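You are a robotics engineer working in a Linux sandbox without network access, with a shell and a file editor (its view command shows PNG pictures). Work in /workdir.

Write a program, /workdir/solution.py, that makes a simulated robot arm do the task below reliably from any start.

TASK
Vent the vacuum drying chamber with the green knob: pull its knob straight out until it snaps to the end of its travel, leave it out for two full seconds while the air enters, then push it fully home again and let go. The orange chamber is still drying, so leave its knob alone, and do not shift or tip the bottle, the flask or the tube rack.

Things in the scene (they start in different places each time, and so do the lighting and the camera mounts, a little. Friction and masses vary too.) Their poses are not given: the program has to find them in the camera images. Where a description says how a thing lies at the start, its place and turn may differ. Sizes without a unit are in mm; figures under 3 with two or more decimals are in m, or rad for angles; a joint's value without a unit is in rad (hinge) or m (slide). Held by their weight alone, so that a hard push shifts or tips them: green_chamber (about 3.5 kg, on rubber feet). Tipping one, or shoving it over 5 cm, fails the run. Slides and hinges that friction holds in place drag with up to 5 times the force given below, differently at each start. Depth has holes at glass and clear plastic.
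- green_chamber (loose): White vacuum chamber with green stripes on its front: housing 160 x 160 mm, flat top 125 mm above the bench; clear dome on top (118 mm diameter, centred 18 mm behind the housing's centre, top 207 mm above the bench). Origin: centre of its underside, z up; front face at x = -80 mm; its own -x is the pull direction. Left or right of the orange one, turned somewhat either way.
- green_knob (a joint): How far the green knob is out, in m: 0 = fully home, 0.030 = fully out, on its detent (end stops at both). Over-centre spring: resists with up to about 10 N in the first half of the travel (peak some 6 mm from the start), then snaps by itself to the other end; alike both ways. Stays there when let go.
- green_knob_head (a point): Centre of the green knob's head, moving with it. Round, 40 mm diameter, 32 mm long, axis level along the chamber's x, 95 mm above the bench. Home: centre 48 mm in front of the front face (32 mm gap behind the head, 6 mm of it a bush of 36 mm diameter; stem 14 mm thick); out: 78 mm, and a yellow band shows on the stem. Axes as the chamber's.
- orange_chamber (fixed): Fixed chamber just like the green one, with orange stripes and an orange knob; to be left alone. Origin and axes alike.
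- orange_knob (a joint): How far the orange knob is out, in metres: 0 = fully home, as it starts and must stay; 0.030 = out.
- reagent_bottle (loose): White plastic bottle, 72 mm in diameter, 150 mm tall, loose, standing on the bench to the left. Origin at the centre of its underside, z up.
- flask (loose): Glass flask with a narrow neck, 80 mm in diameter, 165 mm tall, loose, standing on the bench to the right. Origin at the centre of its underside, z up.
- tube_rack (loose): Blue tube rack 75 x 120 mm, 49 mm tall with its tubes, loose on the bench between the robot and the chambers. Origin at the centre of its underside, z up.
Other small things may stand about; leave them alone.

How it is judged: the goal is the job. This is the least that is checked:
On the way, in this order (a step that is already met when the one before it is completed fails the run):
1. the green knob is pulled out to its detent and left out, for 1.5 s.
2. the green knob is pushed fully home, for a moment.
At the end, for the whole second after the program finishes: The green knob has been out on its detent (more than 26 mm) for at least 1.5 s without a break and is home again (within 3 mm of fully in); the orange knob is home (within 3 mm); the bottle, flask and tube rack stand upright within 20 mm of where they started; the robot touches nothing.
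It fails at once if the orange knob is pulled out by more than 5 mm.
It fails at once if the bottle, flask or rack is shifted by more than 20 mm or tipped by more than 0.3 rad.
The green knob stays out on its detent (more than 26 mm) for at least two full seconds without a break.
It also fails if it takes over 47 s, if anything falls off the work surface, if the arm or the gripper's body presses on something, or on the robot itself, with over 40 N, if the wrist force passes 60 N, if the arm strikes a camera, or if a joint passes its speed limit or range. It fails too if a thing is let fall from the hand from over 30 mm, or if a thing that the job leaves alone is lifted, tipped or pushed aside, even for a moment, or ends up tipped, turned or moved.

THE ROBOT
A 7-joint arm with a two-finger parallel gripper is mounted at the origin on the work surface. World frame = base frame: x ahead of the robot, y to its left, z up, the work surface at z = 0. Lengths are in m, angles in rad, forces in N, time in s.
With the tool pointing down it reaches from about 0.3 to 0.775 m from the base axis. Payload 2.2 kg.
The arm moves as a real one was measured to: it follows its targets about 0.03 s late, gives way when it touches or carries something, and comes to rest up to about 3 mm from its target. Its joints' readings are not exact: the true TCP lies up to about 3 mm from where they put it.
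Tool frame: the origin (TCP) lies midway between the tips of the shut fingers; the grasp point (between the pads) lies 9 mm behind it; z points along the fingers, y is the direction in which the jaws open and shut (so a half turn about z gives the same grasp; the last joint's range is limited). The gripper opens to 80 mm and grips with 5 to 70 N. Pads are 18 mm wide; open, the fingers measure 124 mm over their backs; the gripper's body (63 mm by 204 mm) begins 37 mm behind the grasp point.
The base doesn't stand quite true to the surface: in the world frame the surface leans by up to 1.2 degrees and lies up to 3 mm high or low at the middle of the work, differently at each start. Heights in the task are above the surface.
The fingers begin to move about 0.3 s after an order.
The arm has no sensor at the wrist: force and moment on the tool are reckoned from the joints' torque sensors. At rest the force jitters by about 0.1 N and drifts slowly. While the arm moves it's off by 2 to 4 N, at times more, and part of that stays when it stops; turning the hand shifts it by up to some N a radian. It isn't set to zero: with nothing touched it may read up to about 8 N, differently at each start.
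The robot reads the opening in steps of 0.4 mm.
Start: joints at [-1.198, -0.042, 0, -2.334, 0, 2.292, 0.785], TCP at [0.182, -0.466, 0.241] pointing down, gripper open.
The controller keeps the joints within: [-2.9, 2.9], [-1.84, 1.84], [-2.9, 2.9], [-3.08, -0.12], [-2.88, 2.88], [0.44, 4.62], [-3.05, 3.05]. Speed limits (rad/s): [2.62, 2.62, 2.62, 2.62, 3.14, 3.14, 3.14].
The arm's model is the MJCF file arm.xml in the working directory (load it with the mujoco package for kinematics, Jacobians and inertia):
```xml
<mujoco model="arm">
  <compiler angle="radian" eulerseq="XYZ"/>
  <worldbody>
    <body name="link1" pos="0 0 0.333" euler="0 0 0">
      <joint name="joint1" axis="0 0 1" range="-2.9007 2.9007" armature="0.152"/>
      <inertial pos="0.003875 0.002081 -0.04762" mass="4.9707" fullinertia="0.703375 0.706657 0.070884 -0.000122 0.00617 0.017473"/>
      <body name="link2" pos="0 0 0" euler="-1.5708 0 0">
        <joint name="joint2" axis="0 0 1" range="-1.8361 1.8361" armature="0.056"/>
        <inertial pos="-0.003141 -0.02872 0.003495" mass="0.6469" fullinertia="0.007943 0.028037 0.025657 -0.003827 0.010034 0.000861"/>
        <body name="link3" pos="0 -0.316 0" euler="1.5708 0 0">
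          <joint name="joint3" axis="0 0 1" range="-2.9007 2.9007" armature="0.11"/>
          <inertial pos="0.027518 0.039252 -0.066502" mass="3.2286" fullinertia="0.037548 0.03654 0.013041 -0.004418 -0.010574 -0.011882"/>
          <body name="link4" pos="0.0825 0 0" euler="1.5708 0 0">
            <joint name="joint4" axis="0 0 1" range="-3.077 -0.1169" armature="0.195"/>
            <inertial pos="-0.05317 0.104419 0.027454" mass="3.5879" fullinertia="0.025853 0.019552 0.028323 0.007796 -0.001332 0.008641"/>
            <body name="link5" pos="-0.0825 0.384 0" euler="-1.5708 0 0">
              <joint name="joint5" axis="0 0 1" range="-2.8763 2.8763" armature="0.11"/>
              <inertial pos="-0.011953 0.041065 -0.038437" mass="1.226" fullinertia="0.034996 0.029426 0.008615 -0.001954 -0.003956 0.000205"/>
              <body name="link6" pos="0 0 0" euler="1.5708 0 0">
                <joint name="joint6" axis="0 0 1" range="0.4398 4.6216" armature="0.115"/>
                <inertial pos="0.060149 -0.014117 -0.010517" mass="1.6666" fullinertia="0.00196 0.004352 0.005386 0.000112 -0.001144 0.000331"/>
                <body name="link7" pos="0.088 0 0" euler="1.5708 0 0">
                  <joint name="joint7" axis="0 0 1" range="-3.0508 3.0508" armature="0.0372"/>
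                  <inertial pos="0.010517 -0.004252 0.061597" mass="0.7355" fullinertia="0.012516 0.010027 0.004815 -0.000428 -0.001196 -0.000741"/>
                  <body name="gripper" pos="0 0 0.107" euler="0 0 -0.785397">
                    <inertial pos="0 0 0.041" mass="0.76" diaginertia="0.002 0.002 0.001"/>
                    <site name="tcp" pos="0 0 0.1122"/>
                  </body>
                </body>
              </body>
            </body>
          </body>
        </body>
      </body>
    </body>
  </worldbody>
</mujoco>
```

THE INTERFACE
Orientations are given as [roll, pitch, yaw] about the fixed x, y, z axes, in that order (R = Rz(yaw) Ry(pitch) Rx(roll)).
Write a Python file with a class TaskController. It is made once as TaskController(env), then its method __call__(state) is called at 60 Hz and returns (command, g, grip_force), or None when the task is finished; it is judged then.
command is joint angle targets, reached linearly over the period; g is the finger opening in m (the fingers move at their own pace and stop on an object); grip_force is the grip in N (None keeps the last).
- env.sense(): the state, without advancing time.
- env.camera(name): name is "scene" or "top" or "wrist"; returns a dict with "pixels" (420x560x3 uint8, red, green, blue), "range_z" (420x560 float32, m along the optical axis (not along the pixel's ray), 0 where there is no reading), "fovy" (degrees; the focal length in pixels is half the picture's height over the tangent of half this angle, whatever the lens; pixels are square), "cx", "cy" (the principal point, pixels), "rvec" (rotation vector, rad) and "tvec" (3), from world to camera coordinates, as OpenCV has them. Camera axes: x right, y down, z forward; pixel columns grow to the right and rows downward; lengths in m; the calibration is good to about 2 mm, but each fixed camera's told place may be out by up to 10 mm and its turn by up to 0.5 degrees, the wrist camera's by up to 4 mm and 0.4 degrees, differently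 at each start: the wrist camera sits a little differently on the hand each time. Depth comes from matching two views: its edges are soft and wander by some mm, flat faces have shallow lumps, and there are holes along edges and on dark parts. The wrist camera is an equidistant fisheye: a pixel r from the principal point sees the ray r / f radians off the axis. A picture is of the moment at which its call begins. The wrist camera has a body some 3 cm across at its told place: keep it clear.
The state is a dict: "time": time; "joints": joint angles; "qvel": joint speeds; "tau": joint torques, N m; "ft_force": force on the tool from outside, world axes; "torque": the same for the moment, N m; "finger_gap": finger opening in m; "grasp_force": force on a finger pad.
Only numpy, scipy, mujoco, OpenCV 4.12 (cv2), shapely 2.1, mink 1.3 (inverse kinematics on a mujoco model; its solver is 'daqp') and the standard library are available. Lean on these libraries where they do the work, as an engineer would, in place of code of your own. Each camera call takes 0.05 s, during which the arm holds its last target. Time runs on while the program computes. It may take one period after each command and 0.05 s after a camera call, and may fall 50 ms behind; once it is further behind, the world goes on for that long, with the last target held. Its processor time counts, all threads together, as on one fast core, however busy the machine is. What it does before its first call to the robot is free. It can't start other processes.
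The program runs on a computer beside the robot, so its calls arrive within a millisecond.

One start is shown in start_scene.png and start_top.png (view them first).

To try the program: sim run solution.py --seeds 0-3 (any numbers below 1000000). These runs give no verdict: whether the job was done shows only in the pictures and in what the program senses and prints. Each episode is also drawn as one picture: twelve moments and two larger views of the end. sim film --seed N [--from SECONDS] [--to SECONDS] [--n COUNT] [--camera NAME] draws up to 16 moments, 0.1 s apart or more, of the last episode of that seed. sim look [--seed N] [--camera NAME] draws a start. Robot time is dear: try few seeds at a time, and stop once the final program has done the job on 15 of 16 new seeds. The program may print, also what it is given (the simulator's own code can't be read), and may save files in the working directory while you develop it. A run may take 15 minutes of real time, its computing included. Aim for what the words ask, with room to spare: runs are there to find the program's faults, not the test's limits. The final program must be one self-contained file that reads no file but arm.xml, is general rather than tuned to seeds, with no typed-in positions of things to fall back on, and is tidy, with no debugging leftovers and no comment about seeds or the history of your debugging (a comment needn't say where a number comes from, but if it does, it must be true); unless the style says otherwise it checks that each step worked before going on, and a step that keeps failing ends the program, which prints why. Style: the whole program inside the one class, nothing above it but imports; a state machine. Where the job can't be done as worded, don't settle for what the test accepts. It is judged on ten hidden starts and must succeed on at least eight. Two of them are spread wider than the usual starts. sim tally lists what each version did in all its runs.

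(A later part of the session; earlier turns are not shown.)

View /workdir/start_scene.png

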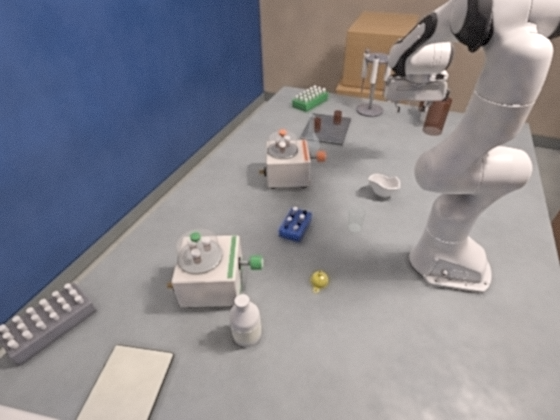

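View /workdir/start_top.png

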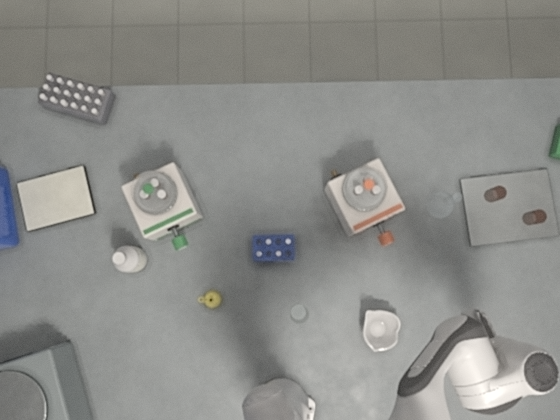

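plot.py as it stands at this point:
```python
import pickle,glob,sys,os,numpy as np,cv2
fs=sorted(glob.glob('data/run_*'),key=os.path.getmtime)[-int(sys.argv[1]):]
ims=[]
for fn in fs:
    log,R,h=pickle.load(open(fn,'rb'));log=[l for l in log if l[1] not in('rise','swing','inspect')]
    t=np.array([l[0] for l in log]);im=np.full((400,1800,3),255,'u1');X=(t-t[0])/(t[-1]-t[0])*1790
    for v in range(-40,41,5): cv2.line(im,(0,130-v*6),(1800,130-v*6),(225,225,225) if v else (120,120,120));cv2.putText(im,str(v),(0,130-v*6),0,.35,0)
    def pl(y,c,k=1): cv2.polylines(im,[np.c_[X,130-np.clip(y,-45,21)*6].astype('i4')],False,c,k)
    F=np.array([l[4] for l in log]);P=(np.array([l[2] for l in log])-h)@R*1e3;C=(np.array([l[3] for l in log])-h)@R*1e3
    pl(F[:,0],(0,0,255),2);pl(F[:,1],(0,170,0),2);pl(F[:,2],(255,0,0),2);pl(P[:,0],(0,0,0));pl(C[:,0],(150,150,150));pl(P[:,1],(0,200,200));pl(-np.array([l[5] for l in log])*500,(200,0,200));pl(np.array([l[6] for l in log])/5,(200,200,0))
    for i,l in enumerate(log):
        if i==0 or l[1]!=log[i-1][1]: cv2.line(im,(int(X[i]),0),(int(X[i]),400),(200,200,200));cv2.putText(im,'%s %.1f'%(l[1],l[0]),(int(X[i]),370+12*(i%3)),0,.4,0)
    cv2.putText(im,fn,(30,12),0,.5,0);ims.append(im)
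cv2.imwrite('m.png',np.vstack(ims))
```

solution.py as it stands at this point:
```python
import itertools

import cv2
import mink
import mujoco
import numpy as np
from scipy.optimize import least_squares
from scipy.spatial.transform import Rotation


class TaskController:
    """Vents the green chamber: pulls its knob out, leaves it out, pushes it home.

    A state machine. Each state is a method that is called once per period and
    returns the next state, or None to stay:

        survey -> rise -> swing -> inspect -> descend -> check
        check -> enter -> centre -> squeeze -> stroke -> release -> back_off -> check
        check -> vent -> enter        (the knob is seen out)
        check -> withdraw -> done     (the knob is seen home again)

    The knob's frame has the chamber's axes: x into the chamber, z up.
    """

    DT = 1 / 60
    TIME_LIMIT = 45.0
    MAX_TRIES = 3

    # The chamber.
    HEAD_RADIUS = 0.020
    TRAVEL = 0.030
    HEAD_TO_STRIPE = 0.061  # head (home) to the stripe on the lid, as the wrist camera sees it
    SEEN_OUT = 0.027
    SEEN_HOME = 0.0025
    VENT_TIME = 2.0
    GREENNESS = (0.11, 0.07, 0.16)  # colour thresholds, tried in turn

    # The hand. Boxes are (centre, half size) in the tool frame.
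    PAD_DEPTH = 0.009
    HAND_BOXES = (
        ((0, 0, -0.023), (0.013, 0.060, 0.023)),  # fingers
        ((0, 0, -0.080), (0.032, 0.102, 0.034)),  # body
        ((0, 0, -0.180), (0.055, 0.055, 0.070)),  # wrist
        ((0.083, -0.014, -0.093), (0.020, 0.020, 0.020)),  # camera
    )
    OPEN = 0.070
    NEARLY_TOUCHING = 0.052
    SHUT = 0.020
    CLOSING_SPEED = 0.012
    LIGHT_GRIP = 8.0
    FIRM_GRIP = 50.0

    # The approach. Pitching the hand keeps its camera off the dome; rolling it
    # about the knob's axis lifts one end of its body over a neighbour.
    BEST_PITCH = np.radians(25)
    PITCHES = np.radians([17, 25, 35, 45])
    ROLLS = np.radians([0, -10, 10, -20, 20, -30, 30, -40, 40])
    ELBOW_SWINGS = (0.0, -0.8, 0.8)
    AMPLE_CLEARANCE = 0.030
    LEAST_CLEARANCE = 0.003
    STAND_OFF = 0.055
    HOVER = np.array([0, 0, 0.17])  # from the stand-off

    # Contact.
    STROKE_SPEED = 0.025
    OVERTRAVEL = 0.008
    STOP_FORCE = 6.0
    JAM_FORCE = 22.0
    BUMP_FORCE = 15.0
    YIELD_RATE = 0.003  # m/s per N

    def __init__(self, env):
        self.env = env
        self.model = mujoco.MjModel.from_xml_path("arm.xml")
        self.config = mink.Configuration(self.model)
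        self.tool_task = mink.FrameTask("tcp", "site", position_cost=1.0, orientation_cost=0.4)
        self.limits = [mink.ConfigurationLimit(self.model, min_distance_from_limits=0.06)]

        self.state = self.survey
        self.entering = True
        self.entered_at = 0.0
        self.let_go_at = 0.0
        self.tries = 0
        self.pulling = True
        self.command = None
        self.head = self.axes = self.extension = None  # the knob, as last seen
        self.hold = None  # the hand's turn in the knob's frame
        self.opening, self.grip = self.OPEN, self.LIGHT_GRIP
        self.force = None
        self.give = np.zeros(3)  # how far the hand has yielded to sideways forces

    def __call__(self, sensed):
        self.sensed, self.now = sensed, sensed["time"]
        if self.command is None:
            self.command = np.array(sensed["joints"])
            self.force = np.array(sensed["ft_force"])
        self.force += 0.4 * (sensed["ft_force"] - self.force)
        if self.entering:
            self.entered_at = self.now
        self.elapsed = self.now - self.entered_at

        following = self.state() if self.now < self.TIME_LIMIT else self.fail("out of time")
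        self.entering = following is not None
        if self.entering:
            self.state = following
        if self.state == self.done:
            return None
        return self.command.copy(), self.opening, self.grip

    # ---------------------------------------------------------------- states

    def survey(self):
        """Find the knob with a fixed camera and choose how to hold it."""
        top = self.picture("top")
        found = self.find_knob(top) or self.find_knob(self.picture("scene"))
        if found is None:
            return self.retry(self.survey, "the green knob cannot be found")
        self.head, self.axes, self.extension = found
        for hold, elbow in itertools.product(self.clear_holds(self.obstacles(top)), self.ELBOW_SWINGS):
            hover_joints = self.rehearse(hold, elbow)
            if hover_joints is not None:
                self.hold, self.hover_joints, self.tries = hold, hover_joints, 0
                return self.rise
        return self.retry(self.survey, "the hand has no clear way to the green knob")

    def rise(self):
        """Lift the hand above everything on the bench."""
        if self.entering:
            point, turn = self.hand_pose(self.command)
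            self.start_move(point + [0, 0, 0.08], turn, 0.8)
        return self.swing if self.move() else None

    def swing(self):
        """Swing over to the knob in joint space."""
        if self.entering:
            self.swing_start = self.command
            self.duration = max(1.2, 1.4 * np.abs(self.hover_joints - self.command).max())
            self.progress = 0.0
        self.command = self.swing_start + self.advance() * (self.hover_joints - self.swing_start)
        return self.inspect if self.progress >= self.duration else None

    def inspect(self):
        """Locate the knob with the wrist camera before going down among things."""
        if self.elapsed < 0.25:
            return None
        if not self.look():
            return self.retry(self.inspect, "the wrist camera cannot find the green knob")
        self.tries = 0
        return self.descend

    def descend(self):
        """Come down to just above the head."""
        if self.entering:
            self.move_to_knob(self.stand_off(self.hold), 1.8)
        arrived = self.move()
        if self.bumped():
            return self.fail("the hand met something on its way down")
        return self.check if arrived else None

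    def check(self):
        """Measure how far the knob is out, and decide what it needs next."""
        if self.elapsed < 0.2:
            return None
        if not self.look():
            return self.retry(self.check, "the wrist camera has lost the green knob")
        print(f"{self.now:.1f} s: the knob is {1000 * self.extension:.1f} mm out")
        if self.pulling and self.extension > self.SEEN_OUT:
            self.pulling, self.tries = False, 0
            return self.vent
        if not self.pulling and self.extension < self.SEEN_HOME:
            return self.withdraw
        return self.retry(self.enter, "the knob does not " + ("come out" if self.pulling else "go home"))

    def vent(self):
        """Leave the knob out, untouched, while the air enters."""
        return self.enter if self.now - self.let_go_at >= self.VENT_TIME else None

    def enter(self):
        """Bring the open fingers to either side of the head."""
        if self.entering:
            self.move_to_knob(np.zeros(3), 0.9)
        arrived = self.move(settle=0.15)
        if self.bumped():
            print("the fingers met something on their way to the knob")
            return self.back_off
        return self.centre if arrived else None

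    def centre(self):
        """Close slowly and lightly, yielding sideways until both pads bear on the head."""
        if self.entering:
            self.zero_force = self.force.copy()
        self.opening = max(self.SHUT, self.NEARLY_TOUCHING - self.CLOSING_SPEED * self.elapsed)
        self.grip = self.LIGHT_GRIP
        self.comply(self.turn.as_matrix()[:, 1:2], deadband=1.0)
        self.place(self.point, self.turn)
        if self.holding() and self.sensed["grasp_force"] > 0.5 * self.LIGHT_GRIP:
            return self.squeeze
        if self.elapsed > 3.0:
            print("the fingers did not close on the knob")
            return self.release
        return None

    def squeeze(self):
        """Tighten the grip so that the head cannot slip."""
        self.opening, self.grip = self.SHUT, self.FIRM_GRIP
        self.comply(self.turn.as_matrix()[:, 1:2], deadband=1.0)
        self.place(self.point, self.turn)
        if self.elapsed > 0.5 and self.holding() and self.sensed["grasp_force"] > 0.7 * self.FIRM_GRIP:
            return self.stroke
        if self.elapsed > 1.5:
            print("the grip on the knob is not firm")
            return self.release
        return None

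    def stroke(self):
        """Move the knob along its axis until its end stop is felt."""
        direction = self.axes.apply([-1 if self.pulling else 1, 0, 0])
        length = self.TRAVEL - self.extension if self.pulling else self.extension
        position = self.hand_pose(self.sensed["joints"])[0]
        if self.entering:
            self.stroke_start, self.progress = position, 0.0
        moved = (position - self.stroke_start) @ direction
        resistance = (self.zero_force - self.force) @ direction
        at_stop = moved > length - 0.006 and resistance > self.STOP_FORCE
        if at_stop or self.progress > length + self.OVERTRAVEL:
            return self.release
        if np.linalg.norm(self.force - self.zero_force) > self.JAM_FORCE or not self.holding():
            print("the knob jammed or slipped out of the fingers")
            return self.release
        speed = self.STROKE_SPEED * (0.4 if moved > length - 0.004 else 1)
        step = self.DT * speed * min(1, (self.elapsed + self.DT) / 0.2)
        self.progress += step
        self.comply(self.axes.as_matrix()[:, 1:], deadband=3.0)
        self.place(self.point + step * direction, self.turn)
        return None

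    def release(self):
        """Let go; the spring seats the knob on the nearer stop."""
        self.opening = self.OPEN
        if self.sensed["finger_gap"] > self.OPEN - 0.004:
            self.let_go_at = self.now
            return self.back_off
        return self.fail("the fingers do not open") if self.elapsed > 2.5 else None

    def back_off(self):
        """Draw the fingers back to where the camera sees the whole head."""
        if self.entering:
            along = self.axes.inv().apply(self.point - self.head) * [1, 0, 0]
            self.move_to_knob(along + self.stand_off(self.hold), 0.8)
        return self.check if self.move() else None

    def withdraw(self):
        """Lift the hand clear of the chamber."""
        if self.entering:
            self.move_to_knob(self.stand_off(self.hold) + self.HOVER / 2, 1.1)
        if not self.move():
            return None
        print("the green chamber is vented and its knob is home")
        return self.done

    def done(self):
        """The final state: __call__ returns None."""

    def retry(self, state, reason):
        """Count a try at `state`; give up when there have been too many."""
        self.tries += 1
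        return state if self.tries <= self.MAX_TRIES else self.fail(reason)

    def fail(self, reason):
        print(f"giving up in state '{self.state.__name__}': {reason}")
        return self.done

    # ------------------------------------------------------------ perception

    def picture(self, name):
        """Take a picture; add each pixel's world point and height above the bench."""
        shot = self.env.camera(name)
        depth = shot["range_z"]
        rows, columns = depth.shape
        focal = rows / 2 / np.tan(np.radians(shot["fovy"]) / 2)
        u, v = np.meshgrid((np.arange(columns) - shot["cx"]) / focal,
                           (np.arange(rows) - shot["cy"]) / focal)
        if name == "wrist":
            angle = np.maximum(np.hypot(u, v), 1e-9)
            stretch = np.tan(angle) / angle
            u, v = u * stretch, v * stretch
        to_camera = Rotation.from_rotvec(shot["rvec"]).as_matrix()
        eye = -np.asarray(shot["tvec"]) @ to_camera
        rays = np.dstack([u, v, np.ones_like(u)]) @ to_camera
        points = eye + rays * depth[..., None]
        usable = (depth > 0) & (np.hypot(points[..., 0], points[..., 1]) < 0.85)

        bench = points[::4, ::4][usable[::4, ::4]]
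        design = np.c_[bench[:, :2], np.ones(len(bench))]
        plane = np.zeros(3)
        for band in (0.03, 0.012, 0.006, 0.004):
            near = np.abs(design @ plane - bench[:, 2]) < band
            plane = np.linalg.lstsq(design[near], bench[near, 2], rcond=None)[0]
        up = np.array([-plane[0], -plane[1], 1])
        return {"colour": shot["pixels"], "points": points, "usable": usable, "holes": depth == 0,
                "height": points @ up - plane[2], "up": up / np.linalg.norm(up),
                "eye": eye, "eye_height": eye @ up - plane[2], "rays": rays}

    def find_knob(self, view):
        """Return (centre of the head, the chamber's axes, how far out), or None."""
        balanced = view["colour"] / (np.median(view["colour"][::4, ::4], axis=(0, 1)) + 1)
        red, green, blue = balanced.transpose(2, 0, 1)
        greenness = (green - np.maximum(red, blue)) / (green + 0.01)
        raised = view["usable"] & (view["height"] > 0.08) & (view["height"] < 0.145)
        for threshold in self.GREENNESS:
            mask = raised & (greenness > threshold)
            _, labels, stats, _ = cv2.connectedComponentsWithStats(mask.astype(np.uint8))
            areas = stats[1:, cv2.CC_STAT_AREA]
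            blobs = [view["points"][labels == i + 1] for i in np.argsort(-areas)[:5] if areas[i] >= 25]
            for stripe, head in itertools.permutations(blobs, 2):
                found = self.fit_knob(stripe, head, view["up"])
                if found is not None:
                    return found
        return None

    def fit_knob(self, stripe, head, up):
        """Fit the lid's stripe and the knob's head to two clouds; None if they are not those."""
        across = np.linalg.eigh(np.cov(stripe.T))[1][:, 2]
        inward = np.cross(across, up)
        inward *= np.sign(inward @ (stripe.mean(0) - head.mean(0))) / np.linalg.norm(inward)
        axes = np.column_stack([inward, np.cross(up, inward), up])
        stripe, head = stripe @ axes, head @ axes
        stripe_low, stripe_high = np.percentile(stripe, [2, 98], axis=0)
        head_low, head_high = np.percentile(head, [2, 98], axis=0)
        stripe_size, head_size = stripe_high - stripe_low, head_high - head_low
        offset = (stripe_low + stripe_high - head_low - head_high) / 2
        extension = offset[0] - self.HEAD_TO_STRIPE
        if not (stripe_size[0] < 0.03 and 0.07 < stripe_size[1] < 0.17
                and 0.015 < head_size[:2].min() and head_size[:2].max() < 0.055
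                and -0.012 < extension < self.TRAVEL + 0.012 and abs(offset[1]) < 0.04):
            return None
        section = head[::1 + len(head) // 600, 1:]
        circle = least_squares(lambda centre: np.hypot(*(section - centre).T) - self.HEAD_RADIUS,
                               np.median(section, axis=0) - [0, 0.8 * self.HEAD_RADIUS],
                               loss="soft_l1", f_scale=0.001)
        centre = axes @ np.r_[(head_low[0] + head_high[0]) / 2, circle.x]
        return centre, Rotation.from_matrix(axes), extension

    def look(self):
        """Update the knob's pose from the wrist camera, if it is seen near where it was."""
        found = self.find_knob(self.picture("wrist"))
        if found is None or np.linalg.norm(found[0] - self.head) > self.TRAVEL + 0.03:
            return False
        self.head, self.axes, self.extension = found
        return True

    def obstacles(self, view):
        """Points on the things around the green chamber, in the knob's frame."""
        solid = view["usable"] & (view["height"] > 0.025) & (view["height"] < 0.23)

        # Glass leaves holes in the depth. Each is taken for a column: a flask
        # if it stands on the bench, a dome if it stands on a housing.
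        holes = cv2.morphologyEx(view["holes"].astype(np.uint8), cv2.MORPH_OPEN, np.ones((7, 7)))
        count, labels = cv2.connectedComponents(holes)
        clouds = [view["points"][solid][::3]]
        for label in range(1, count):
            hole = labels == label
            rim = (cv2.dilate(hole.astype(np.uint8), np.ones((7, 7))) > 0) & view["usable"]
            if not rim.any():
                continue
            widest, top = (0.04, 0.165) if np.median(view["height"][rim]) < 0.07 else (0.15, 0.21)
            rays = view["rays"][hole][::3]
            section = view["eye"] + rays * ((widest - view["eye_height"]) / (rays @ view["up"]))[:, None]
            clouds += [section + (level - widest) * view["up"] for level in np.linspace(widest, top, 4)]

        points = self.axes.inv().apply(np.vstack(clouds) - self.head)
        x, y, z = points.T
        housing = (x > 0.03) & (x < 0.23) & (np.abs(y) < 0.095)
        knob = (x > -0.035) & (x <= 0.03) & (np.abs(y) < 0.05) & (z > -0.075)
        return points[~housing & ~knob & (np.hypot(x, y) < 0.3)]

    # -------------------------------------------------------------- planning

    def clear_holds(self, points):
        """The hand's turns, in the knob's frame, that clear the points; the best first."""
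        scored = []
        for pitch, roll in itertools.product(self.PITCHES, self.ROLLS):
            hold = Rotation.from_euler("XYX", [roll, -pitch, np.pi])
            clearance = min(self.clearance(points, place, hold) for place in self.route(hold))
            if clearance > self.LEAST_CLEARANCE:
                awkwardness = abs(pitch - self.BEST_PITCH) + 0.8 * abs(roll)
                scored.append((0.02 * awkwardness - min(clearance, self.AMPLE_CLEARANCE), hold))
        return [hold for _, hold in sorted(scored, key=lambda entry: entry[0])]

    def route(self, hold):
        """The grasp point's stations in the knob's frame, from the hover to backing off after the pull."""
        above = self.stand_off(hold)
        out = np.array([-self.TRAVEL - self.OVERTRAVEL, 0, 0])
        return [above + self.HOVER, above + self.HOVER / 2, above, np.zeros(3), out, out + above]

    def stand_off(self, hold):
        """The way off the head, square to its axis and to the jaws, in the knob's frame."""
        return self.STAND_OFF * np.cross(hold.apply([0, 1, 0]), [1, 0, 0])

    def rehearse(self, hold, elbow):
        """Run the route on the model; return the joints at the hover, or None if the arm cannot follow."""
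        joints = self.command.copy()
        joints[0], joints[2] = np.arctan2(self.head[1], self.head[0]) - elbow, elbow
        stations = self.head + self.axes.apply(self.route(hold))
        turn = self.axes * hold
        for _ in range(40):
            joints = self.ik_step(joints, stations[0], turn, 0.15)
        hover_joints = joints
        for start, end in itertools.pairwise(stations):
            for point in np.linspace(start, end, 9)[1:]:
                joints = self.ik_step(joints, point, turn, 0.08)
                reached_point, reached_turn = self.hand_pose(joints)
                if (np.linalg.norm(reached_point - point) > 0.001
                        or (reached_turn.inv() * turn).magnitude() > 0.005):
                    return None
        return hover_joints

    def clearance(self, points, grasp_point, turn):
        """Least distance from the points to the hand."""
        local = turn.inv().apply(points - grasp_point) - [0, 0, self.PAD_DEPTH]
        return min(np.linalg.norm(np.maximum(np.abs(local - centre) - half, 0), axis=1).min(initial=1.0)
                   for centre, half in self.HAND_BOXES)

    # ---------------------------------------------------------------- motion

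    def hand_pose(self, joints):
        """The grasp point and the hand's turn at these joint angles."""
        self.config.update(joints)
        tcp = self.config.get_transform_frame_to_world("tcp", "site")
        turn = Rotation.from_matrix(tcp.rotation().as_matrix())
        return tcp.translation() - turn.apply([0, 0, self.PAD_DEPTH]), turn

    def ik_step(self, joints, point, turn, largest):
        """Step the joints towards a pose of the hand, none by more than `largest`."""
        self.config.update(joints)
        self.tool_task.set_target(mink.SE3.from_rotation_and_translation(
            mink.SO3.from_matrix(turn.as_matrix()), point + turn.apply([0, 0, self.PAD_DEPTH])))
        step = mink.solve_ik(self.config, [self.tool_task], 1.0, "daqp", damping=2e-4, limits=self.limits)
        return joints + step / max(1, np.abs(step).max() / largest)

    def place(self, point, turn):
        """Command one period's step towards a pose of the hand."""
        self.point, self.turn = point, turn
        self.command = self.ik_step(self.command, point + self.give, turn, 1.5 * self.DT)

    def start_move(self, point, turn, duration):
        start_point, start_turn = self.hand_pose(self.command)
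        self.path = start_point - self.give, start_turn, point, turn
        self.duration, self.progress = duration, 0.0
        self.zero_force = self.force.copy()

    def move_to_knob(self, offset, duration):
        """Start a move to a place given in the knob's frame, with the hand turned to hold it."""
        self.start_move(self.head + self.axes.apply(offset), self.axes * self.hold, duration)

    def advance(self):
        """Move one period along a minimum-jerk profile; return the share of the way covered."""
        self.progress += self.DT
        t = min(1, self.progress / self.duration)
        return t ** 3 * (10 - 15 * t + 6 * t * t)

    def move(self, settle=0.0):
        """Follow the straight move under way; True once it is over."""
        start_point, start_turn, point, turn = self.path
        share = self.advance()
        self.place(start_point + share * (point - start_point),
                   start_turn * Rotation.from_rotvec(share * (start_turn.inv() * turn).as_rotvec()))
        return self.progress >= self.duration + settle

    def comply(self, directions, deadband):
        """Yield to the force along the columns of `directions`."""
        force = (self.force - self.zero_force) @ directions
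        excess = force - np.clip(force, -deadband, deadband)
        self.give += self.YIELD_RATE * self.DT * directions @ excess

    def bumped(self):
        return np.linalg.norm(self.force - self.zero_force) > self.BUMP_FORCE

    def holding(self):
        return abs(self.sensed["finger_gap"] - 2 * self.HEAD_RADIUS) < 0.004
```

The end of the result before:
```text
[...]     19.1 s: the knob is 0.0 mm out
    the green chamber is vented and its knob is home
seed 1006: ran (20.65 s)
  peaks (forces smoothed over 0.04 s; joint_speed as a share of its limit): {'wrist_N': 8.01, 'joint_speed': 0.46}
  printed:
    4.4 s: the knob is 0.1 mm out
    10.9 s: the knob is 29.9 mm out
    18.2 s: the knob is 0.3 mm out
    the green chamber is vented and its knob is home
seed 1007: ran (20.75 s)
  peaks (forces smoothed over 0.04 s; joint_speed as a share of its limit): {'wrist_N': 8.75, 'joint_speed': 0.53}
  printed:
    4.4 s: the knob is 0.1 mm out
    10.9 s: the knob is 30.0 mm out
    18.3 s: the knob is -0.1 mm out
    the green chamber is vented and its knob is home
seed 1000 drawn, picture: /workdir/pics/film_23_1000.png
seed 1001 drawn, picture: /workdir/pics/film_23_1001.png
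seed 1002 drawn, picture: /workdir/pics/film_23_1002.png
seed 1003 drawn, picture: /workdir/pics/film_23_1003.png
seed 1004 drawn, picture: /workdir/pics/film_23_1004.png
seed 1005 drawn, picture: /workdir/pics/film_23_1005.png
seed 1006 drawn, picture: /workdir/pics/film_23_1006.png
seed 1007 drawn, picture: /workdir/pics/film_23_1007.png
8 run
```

```bash
cd /workdir; sim run solution.py --seeds 1008-1015 | grep -v drawn; for s in $(seq 1000 1015); do sim look --seed $s --camera top >/dev/null; done; python - <<'E'
import cv2,glob,numpy as np
T=[];W=[]
for s in range(1000,1016):
    f=cv2.imread(sorted(glob.glob(f'pics/film_*_{s}.png'))[-1]);a=cv2.imread(f'pics/look_{s}.png')
    b=cv2.resize(f[675:,600:],(560,420),interpolation=cv2.INTER_AREA)
    ga,gb=[cv2.cvtColor(x,cv2.COLOR_BGR2GRAY) for x in(a,b)]
    T.append(cv2.putText(np.dstack([gb,gb,ga])[80:370,30:530].copy(),str(s),(5,20),0,.7,(0,255,255),2))
    W.append(cv2.putText(cv2.resize(f[675:,:600],(480,360)),str(s),(5,20),0,.7,(0,255,255),2))
cv2.imwrite('m.png',np.vstack([np.hstack(T[i:i+4]) for i in range(0,16,4)]))
cv2.imwrite('m2.png',np.vstack([np.hstack(W[i:i+4]) for i in range(0,16,4)]))
E
```

View /workdir/m.png

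View /workdir/m2.png

```text
seed 1008: ran (20.78 s, 0.05 s of it while the program computed)
  peaks (forces smoothed over 0.04 s; joint_speed as a share of its limit): {'wrist_N': 10.37, 'joint_speed': 0.45}
  printed:
    4.5 s: the knob is 0.1 mm out
    11.0 s: the knob is 30.5 mm out
    18.3 s: the knob is 0.2 mm out
    the green chamber is vented and its knob is home
seed 1009: ran (21.8 s)
  peaks (forces smoothed over 0.04 s; joint_speed as a share of its limit): {'wrist_N': 10.79, 'joint_speed': 0.52}
  printed:
    5.9 s: the knob is -0.0 mm out
    12.3 s: the knob is 30.1 mm out
    19.4 s: the knob is 2.0 mm out
    the green chamber is vented and its knob is home
seed 1010: ran (21.65 s)
  peaks (forces smoothed over 0.04 s; joint_speed as a share of its limit): {'wrist_N': 9.22, 'joint_speed': 0.42}
  printed:
    5.1 s: the knob is 0.2 mm out
    11.9 s: the knob is 30.6 mm out
    19.2 s: the knob is 0.2 mm out
    the green chamber is vented and its knob is home
seed 1011: ran (21.53 s)
  peaks (forces smoothed over 0.04 s; joint_speed as a share of its limit): {'wrist_N': 7.84, 'joint_speed': 0.52}
  printed:
    5.3 s: the knob is -0.2 mm out
    11.7 s: the knob is 29.5 mm out
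    19.1 s: the knob is -0.3 mm out
    the green chamber is vented and its knob is home
seed 1012: ran (21.62 s)
  peaks (forces smoothed over 0.04 s; joint_speed as a share of its limit): {'wrist_N': 8.5, 'joint_speed': 0.52}
  printed:
    5.3 s: the knob is 0.4 mm out
    11.8 s: the knob is 30.2 mm out
    19.2 s: the knob is 0.1 mm out
    the green chamber is vented and its knob is home
seed 1013: ran (21.62 s, 0.05 s of it while the program computed)
  peaks (forces smoothed over 0.04 s; joint_speed as a share of its limit): {'wrist_N': 10.33, 'joint_speed': 0.52}
  printed:
    5.2 s: the knob is 0.0 mm out
    11.7 s: the knob is 30.1 mm out
    19.2 s: the knob is -0.2 mm out
    the green chamber is vented and its knob is home
seed 1014: ran (21.13 s)
  peaks (forces smoothed over 0.04 s; joint_speed as a share of its limit): {'wrist_N': 9.62, 'joint_speed': 0.42}
  printed:
    4.8 s: the knob is -0.1 mm out
    11.3 s: the knob is 29.6 mm out
    18.7 s: the knob is -0.2 mm out
    the green chamber is vented and its knob is home
seed 1015: ran (20.82 s, 0.05 s of it while the program computed)
  peaks (forces smoothed over 0.04 s; joint_speed as a share of its limit): {'wrist_N': 10.4, 'joint_speed': 0.52}
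  printed:
    4.5 s: the knob is -0.1 mm out
    11.0 s: the knob is 29.7 mm out
    18.4 s: the knob is -0.2 mm out
    the green chamber is vented and its knob is home
8 run
[ WARN:0@0.072] global loadsave.cpp:275 findDecoder imread_('pics/look_1000.png'): can't open/read file: check file path/integrity
Traceback (most recent call last):
  File "<stdin>", line 6, in <module>
cv2.error: OpenCV(4.12.0) /io/opencv/modules/imgproc/src/color.cpp:199: error: (-215:Assertion failed) !_src.empty() in function 'cvtColor'
```

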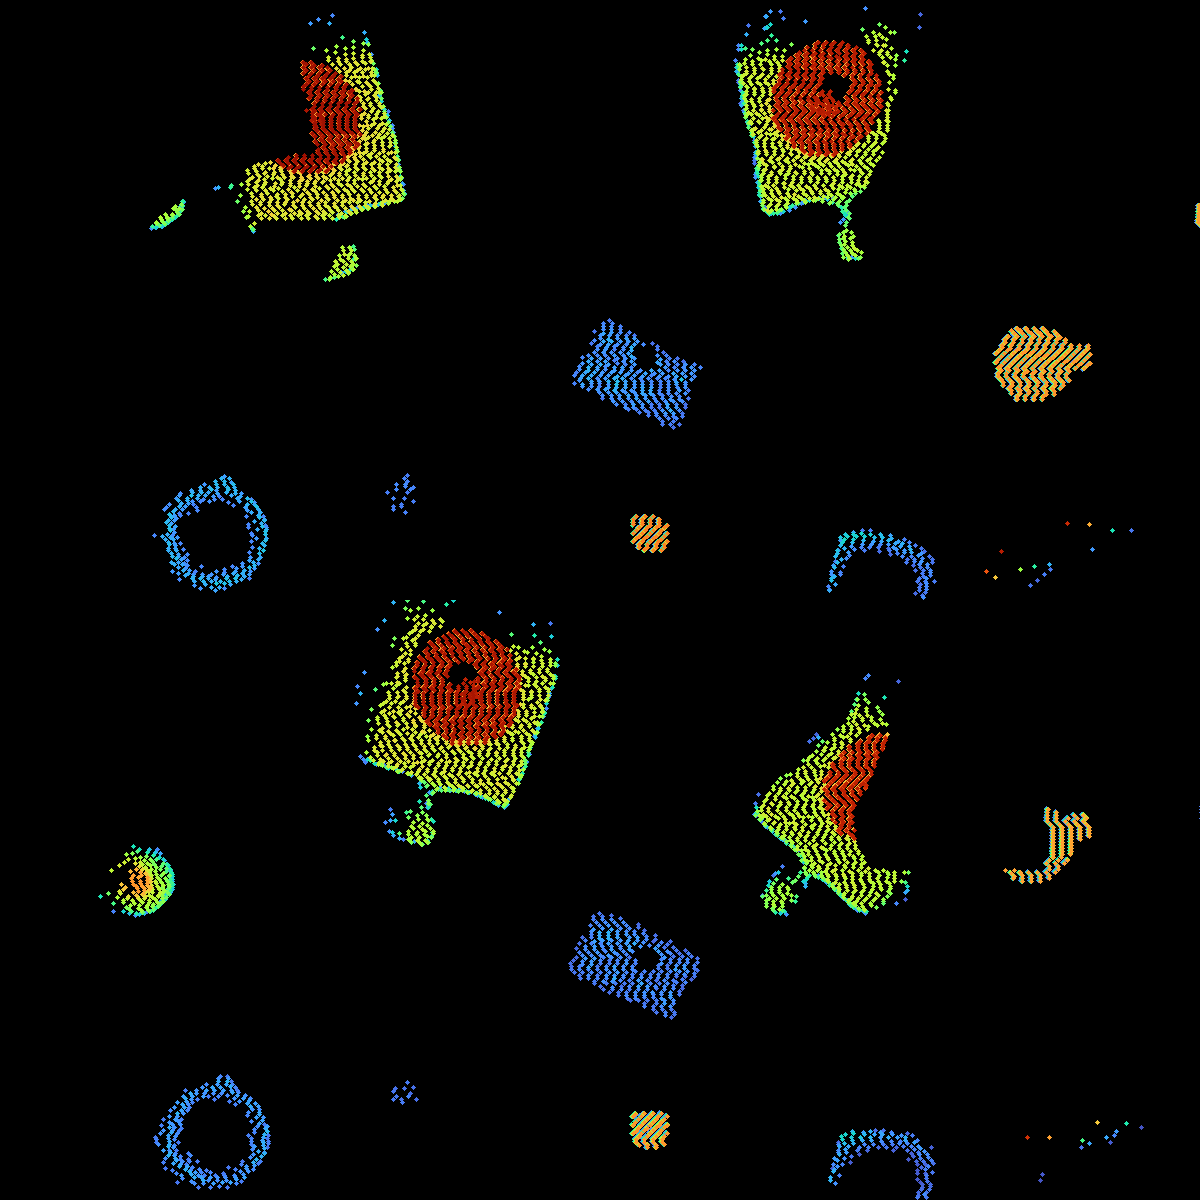

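```text
The path /workdir/m2.png does not exist. Please provide a valid path.
```

```bash
cd /workdir; cat solution.py devtail.py > dev.py; sim run dev.py --seeds 1009; python plot.py 1; ls pics | grep look | sort -V | tail -18
```

View /workdir/m.png

```text
seed 1009: ran (21.8 s)
  peaks (forces smoothed over 0.04 s; joint_speed as a share of its limit): {'wrist_N': 10.79, 'joint_speed': 0.52}
  printed:
    5.9 s: the knob is -0.0 mm out
    12.3 s: the knob is 30.1 mm out
    19.4 s: the knob is 2.0 mm out
    the green chamber is vented and its knob is home
    DEV knob [0.503 0.083 0.096] yaw -7 roll 0 pitch 25 clear 32 chamber moved mm 0.2 deg -0.07 give [ 0.  -1.  -0.3] misses 0
seed 1009 drawn, picture: /workdir/pics/film_32_1009.png
1 run
look_41.png
look_42.png
look_43.png
look_44.png
look_45.png
look_46.png
look_47.png
look_48.png
look_49.png
look_50.png
look_51.png
look_52.png
look_53.png
look_54.png
look_55.png
look_56.png
look_57.png
look_58.png
```

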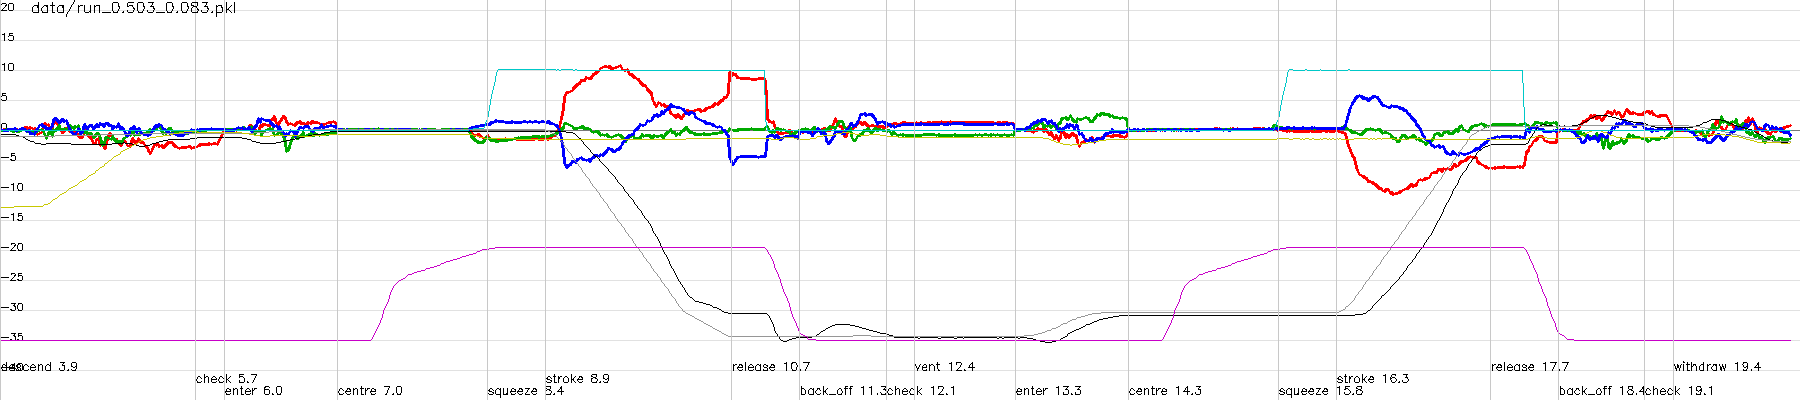

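```bash
cd /workdir; python - <<'E'
s=open('/workdir/solution.py').read()
def rep(a,b,n=1):
    global s
    assert s.count(a)==n,a
    s=s.replace(a,b)
rep("SEEN_OUT = 0.027","SEEN_OUT = 0.028")
rep("SEEN_HOME = 0.0025","SEEN_HOME = 0.0012")
rep("OVERTRAVEL = 0.008","OVERTRAVEL = 0.010")
rep("STOP_FORCE = 6.0","STOP_FORCE = 10.0")
rep("import itertools\n","import collections\nimport itertools\n")
rep('''until its end stop is felt."""''','''until the hand stalls against its end stop."""''')
rep('''            self.stroke_start, self.progress = position, 0.0
''','''            self.stroke_start, self.progress = position, 0.0
            self.recent = collections.deque(maxlen=7)
''')
rep('''        at_stop = moved > length - 0.006 and resistance > self.STOP_FORCE
''','''        self.recent.append(moved)
        stalled = moved - self.recent[0] < 0.0003
        at_stop = stalled and moved > length - 0.004 and resistance > self.STOP_FORCE
''')
rep('"""Let go; the spring seats the knob on the nearer stop."""','"""Let go of the head."""')
open('/workdir/solution.py','w').write(s)
E
python sweep.py | head -6; cat solution.py devtail.py > dev.py; sim run dev.py --seeds 1009,35,1005; python plot.py 3
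```

View /workdir/m.png

```text
x y yaw pitch roll err zmin vmax margin wr wz dq rank t obst q
[  0.37  -0.36  -0.95  17.   -40.     0.01   0.25   0.78   0.06   0.22   0.16   0.04   0.     0.03   0.    -1.74  -1.32  -2.25  -3.01  -2.38   1.49  -2.41]
[ 0.68  0.36  0.95 35.   40.    0.32  0.31  1.44  0.74  0.66  0.31  0.46  9.    0.32  1.    1.59  1.06  2.11 -0.99  2.51  4.15  2.96]
[ 0.53 -0.   -0.07 25.    0.    0.02  0.3   1.34  0.65  0.43  0.29  0.11  0.    0.04  0.5   0.02  0.3  -0.02 -2.34 -0.23  2.74  1.16]
[[ 0.37  0.07 -0.52 17.   40.    0.32  0.26  1.34  0.06  0.22  0.2   0.1   0.    0.05  1.    0.98 -1.32 -1.98 -3.01 -2.26  2.58  2.48]
 [ 0.44 -0.02 -0.95 25.    0.    0.28  0.31  1.34  0.06  0.34  0.31  0.07  0.    0.03  0.   -0.37 -0.07  0.4  -2.73 -0.98  2.74  2.67]
seed 1009: ran (21.7 s)
  peaks (forces smoothed over 0.04 s; joint_speed as a share of its limit): {'wrist_N': 12.64, 'joint_speed': 0.52}
  printed:
    5.0 s: the knob is 0.2 mm out
    11.8 s: the knob is 30.1 mm out
    19.2 s: the knob is -0.2 mm out
    the green chamber is vented and its knob is home
    DEV knob [0.504 0.082 0.096] yaw -7 roll 0 pitch 17 clear 34 chamber moved mm 0.1 deg 0.01 give [ 0.  -0.3 -2. ] misses 0
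seed 35: ran (22.9 s)
  peaks (forces smoothed over 0.04 s; joint_speed as a share of its limit): {'wrist_N': 13.14, 'joint_speed': 0.43}
  printed:
    5.5 s: the knob is 0.3 mm out
    12.6 s: the knob is 30.2 mm out
    20.4 s: the knob is 0.2 mm out
    the green chamber is vented and its knob is home
    DEV knob [ 0.484 -0.215  0.092] yaw 48 roll 0 pitch 25 clear 68 chamber moved mm 0.2 deg -0.09 give [-0.   1.2 -0.1] misses 0
seed 1005: ran (21.77 s)
  peaks (forces smoothed over 0.04 s; joint_speed as a share of its limit): {'wrist_N': 11.56, 'joint_speed': 0.52}
  printed:
    5.3 s: the knob is -0.1 mm out
    11.9 s: the knob is 30.0 mm out
    19.3 s: the knob is -0.1 mm out
    the green chamber is vented and its knob is home
    DEV knob [0.538 0.175 0.1  ] yaw 22 roll 0 pitch 25 clear 30 chamber moved mm 0.2 deg 0.02 give [ 0.   0.9 -0. ] misses 0
seed 35 drawn, picture: /workdir/pics/film_35_35.png
seed 1005 drawn, picture: /workdir/pics/film_35_1005.png
seed 1009 drawn, picture: /workdir/pics/film_35_1009.png
3 run
```

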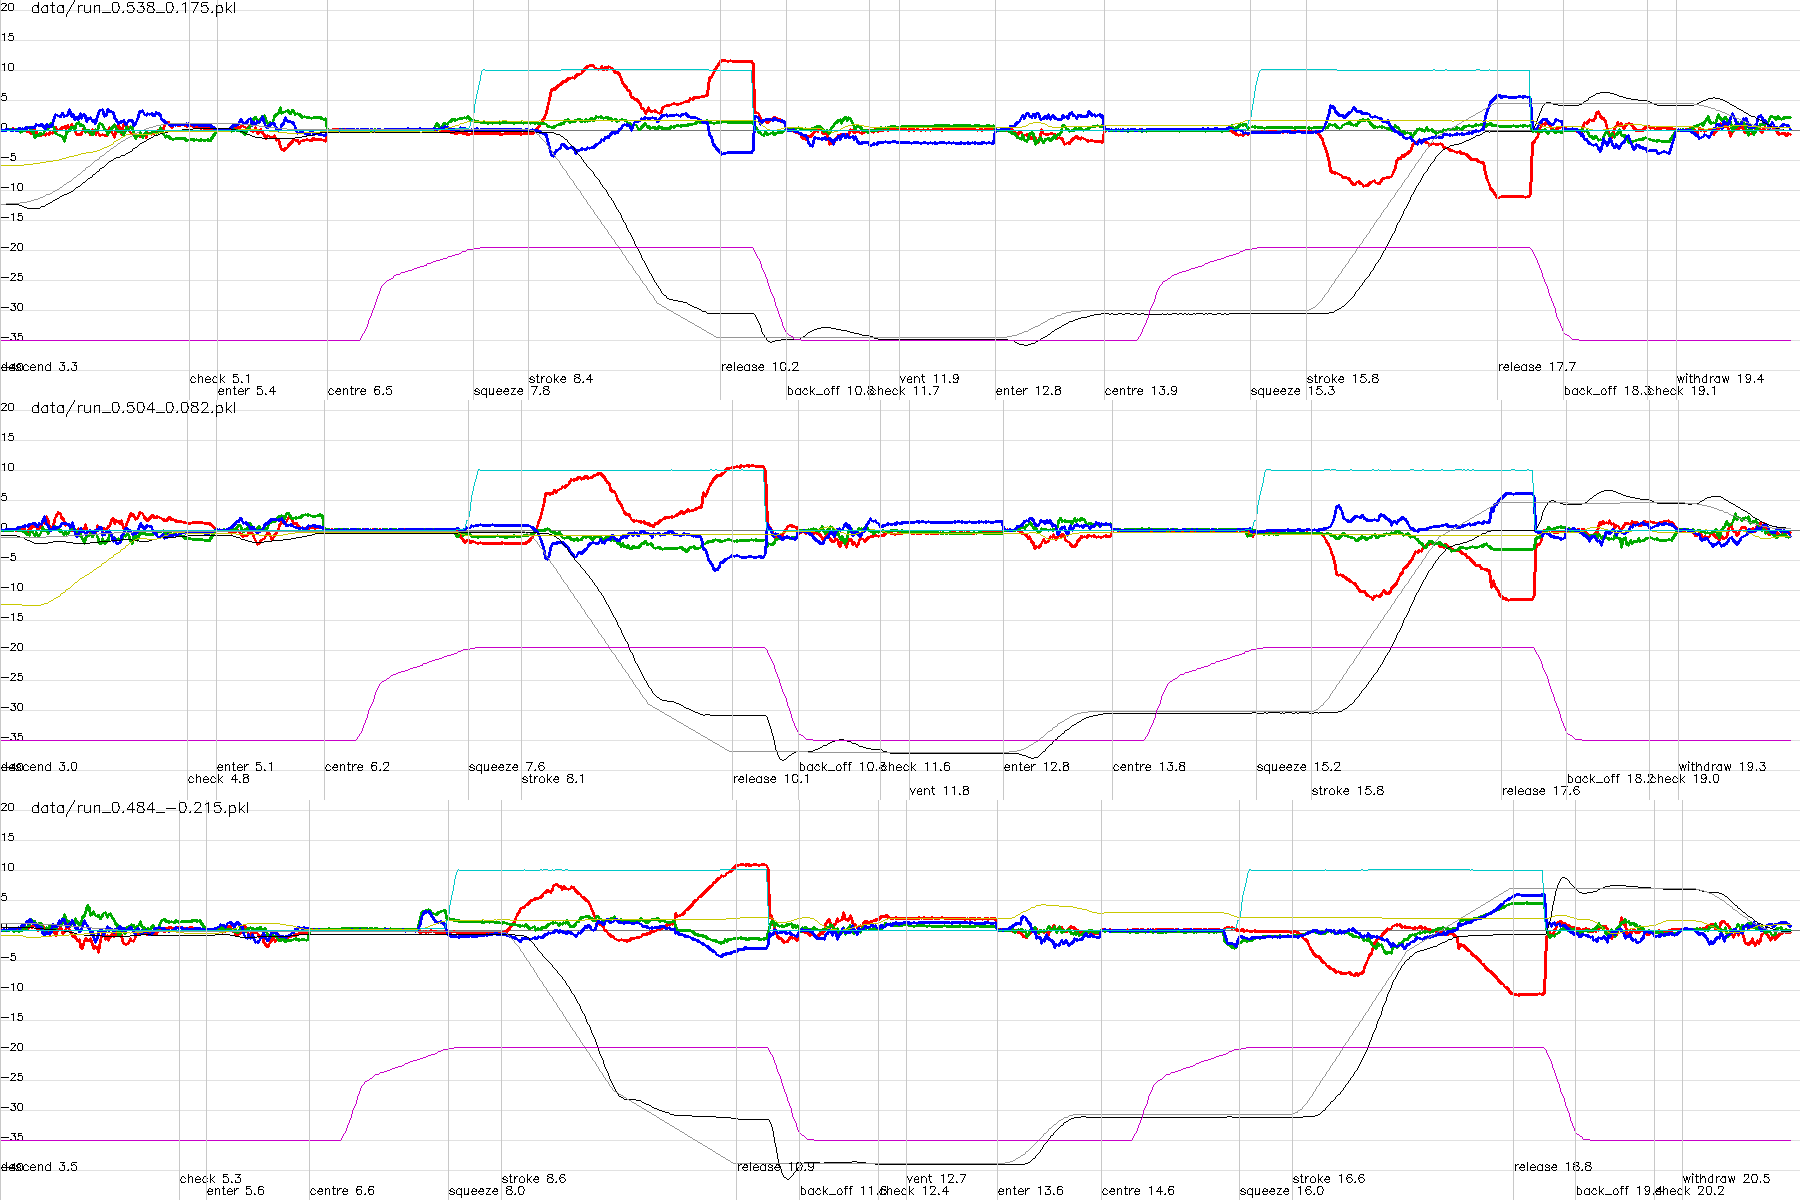

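```bash
cd /workdir; python - <<'E'
s=open('/workdir/solution.py').read()
def rep(a,b,n=1):
    global s
    assert s.count(a)==n,a
    s=s.replace(a,b)
rep('''        if at_stop or self.progress > length + self.OVERTRAVEL:
            return self.release
''','''        self.wind_up = (self.progress - moved) * direction
        if at_stop or self.progress > length + self.OVERTRAVEL:
            return self.relax
''')
rep('''slipped out of the fingers")
            return self.release
''','''slipped out of the fingers")
            return self.relax
''')
rep('''    def release(self):
''','''    def relax(self):
        """Take most of the load off the arm, so that it does not spring on when it lets go."""
        if self.entering:
            self.start_move(self.point - 0.75 * self.wind_up, self.turn, 0.3)
        return self.release if self.move() else None

    def release(self):
''')
rep("stroke -> release -> back_off","stroke -> relax -> release -> back_off")
open('/workdir/solution.py','w').write(s)
E
cat solution.py devtail.py > dev.py; sim run dev.py --seeds 1009,35; python plot.py 2
```

View /workdir/m.png

```text
seed 1009: ran (22.28 s)
  peaks (forces smoothed over 0.04 s; joint_speed as a share of its limit): {'wrist_N': 12.4, 'joint_speed': 0.52}
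  printed:
    5.0 s: the knob is 0.2 mm out
    12.1 s: the knob is 30.2 mm out
    19.8 s: the knob is -0.0 mm out
    the green chamber is vented and its knob is home
    DEV knob [0.504 0.082 0.096] yaw -7 roll 0 pitch 17 clear 34 chamber moved mm 0.2 deg -0.00 give [ 0.  -0.2 -1.3] misses 0
seed 35: ran (23.55 s)
  peaks (forces smoothed over 0.04 s; joint_speed as a share of its limit): {'wrist_N': 11.82, 'joint_speed': 0.43}
  printed:
    5.5 s: the knob is 0.3 mm out
    12.9 s: the knob is 30.4 mm out
    21.1 s: the knob is 0.3 mm out
    the green chamber is vented and its knob is home
    DEV knob [ 0.484 -0.215  0.092] yaw 48 roll 0 pitch 25 clear 68 chamber moved mm 0.3 deg -0.03 give [-0.   2.7  0.8] misses 0
seed 35 drawn, picture: /workdir/pics/film_37_35.png
seed 1009 drawn, picture: /workdir/pics/film_37_1009.png
2 run
```

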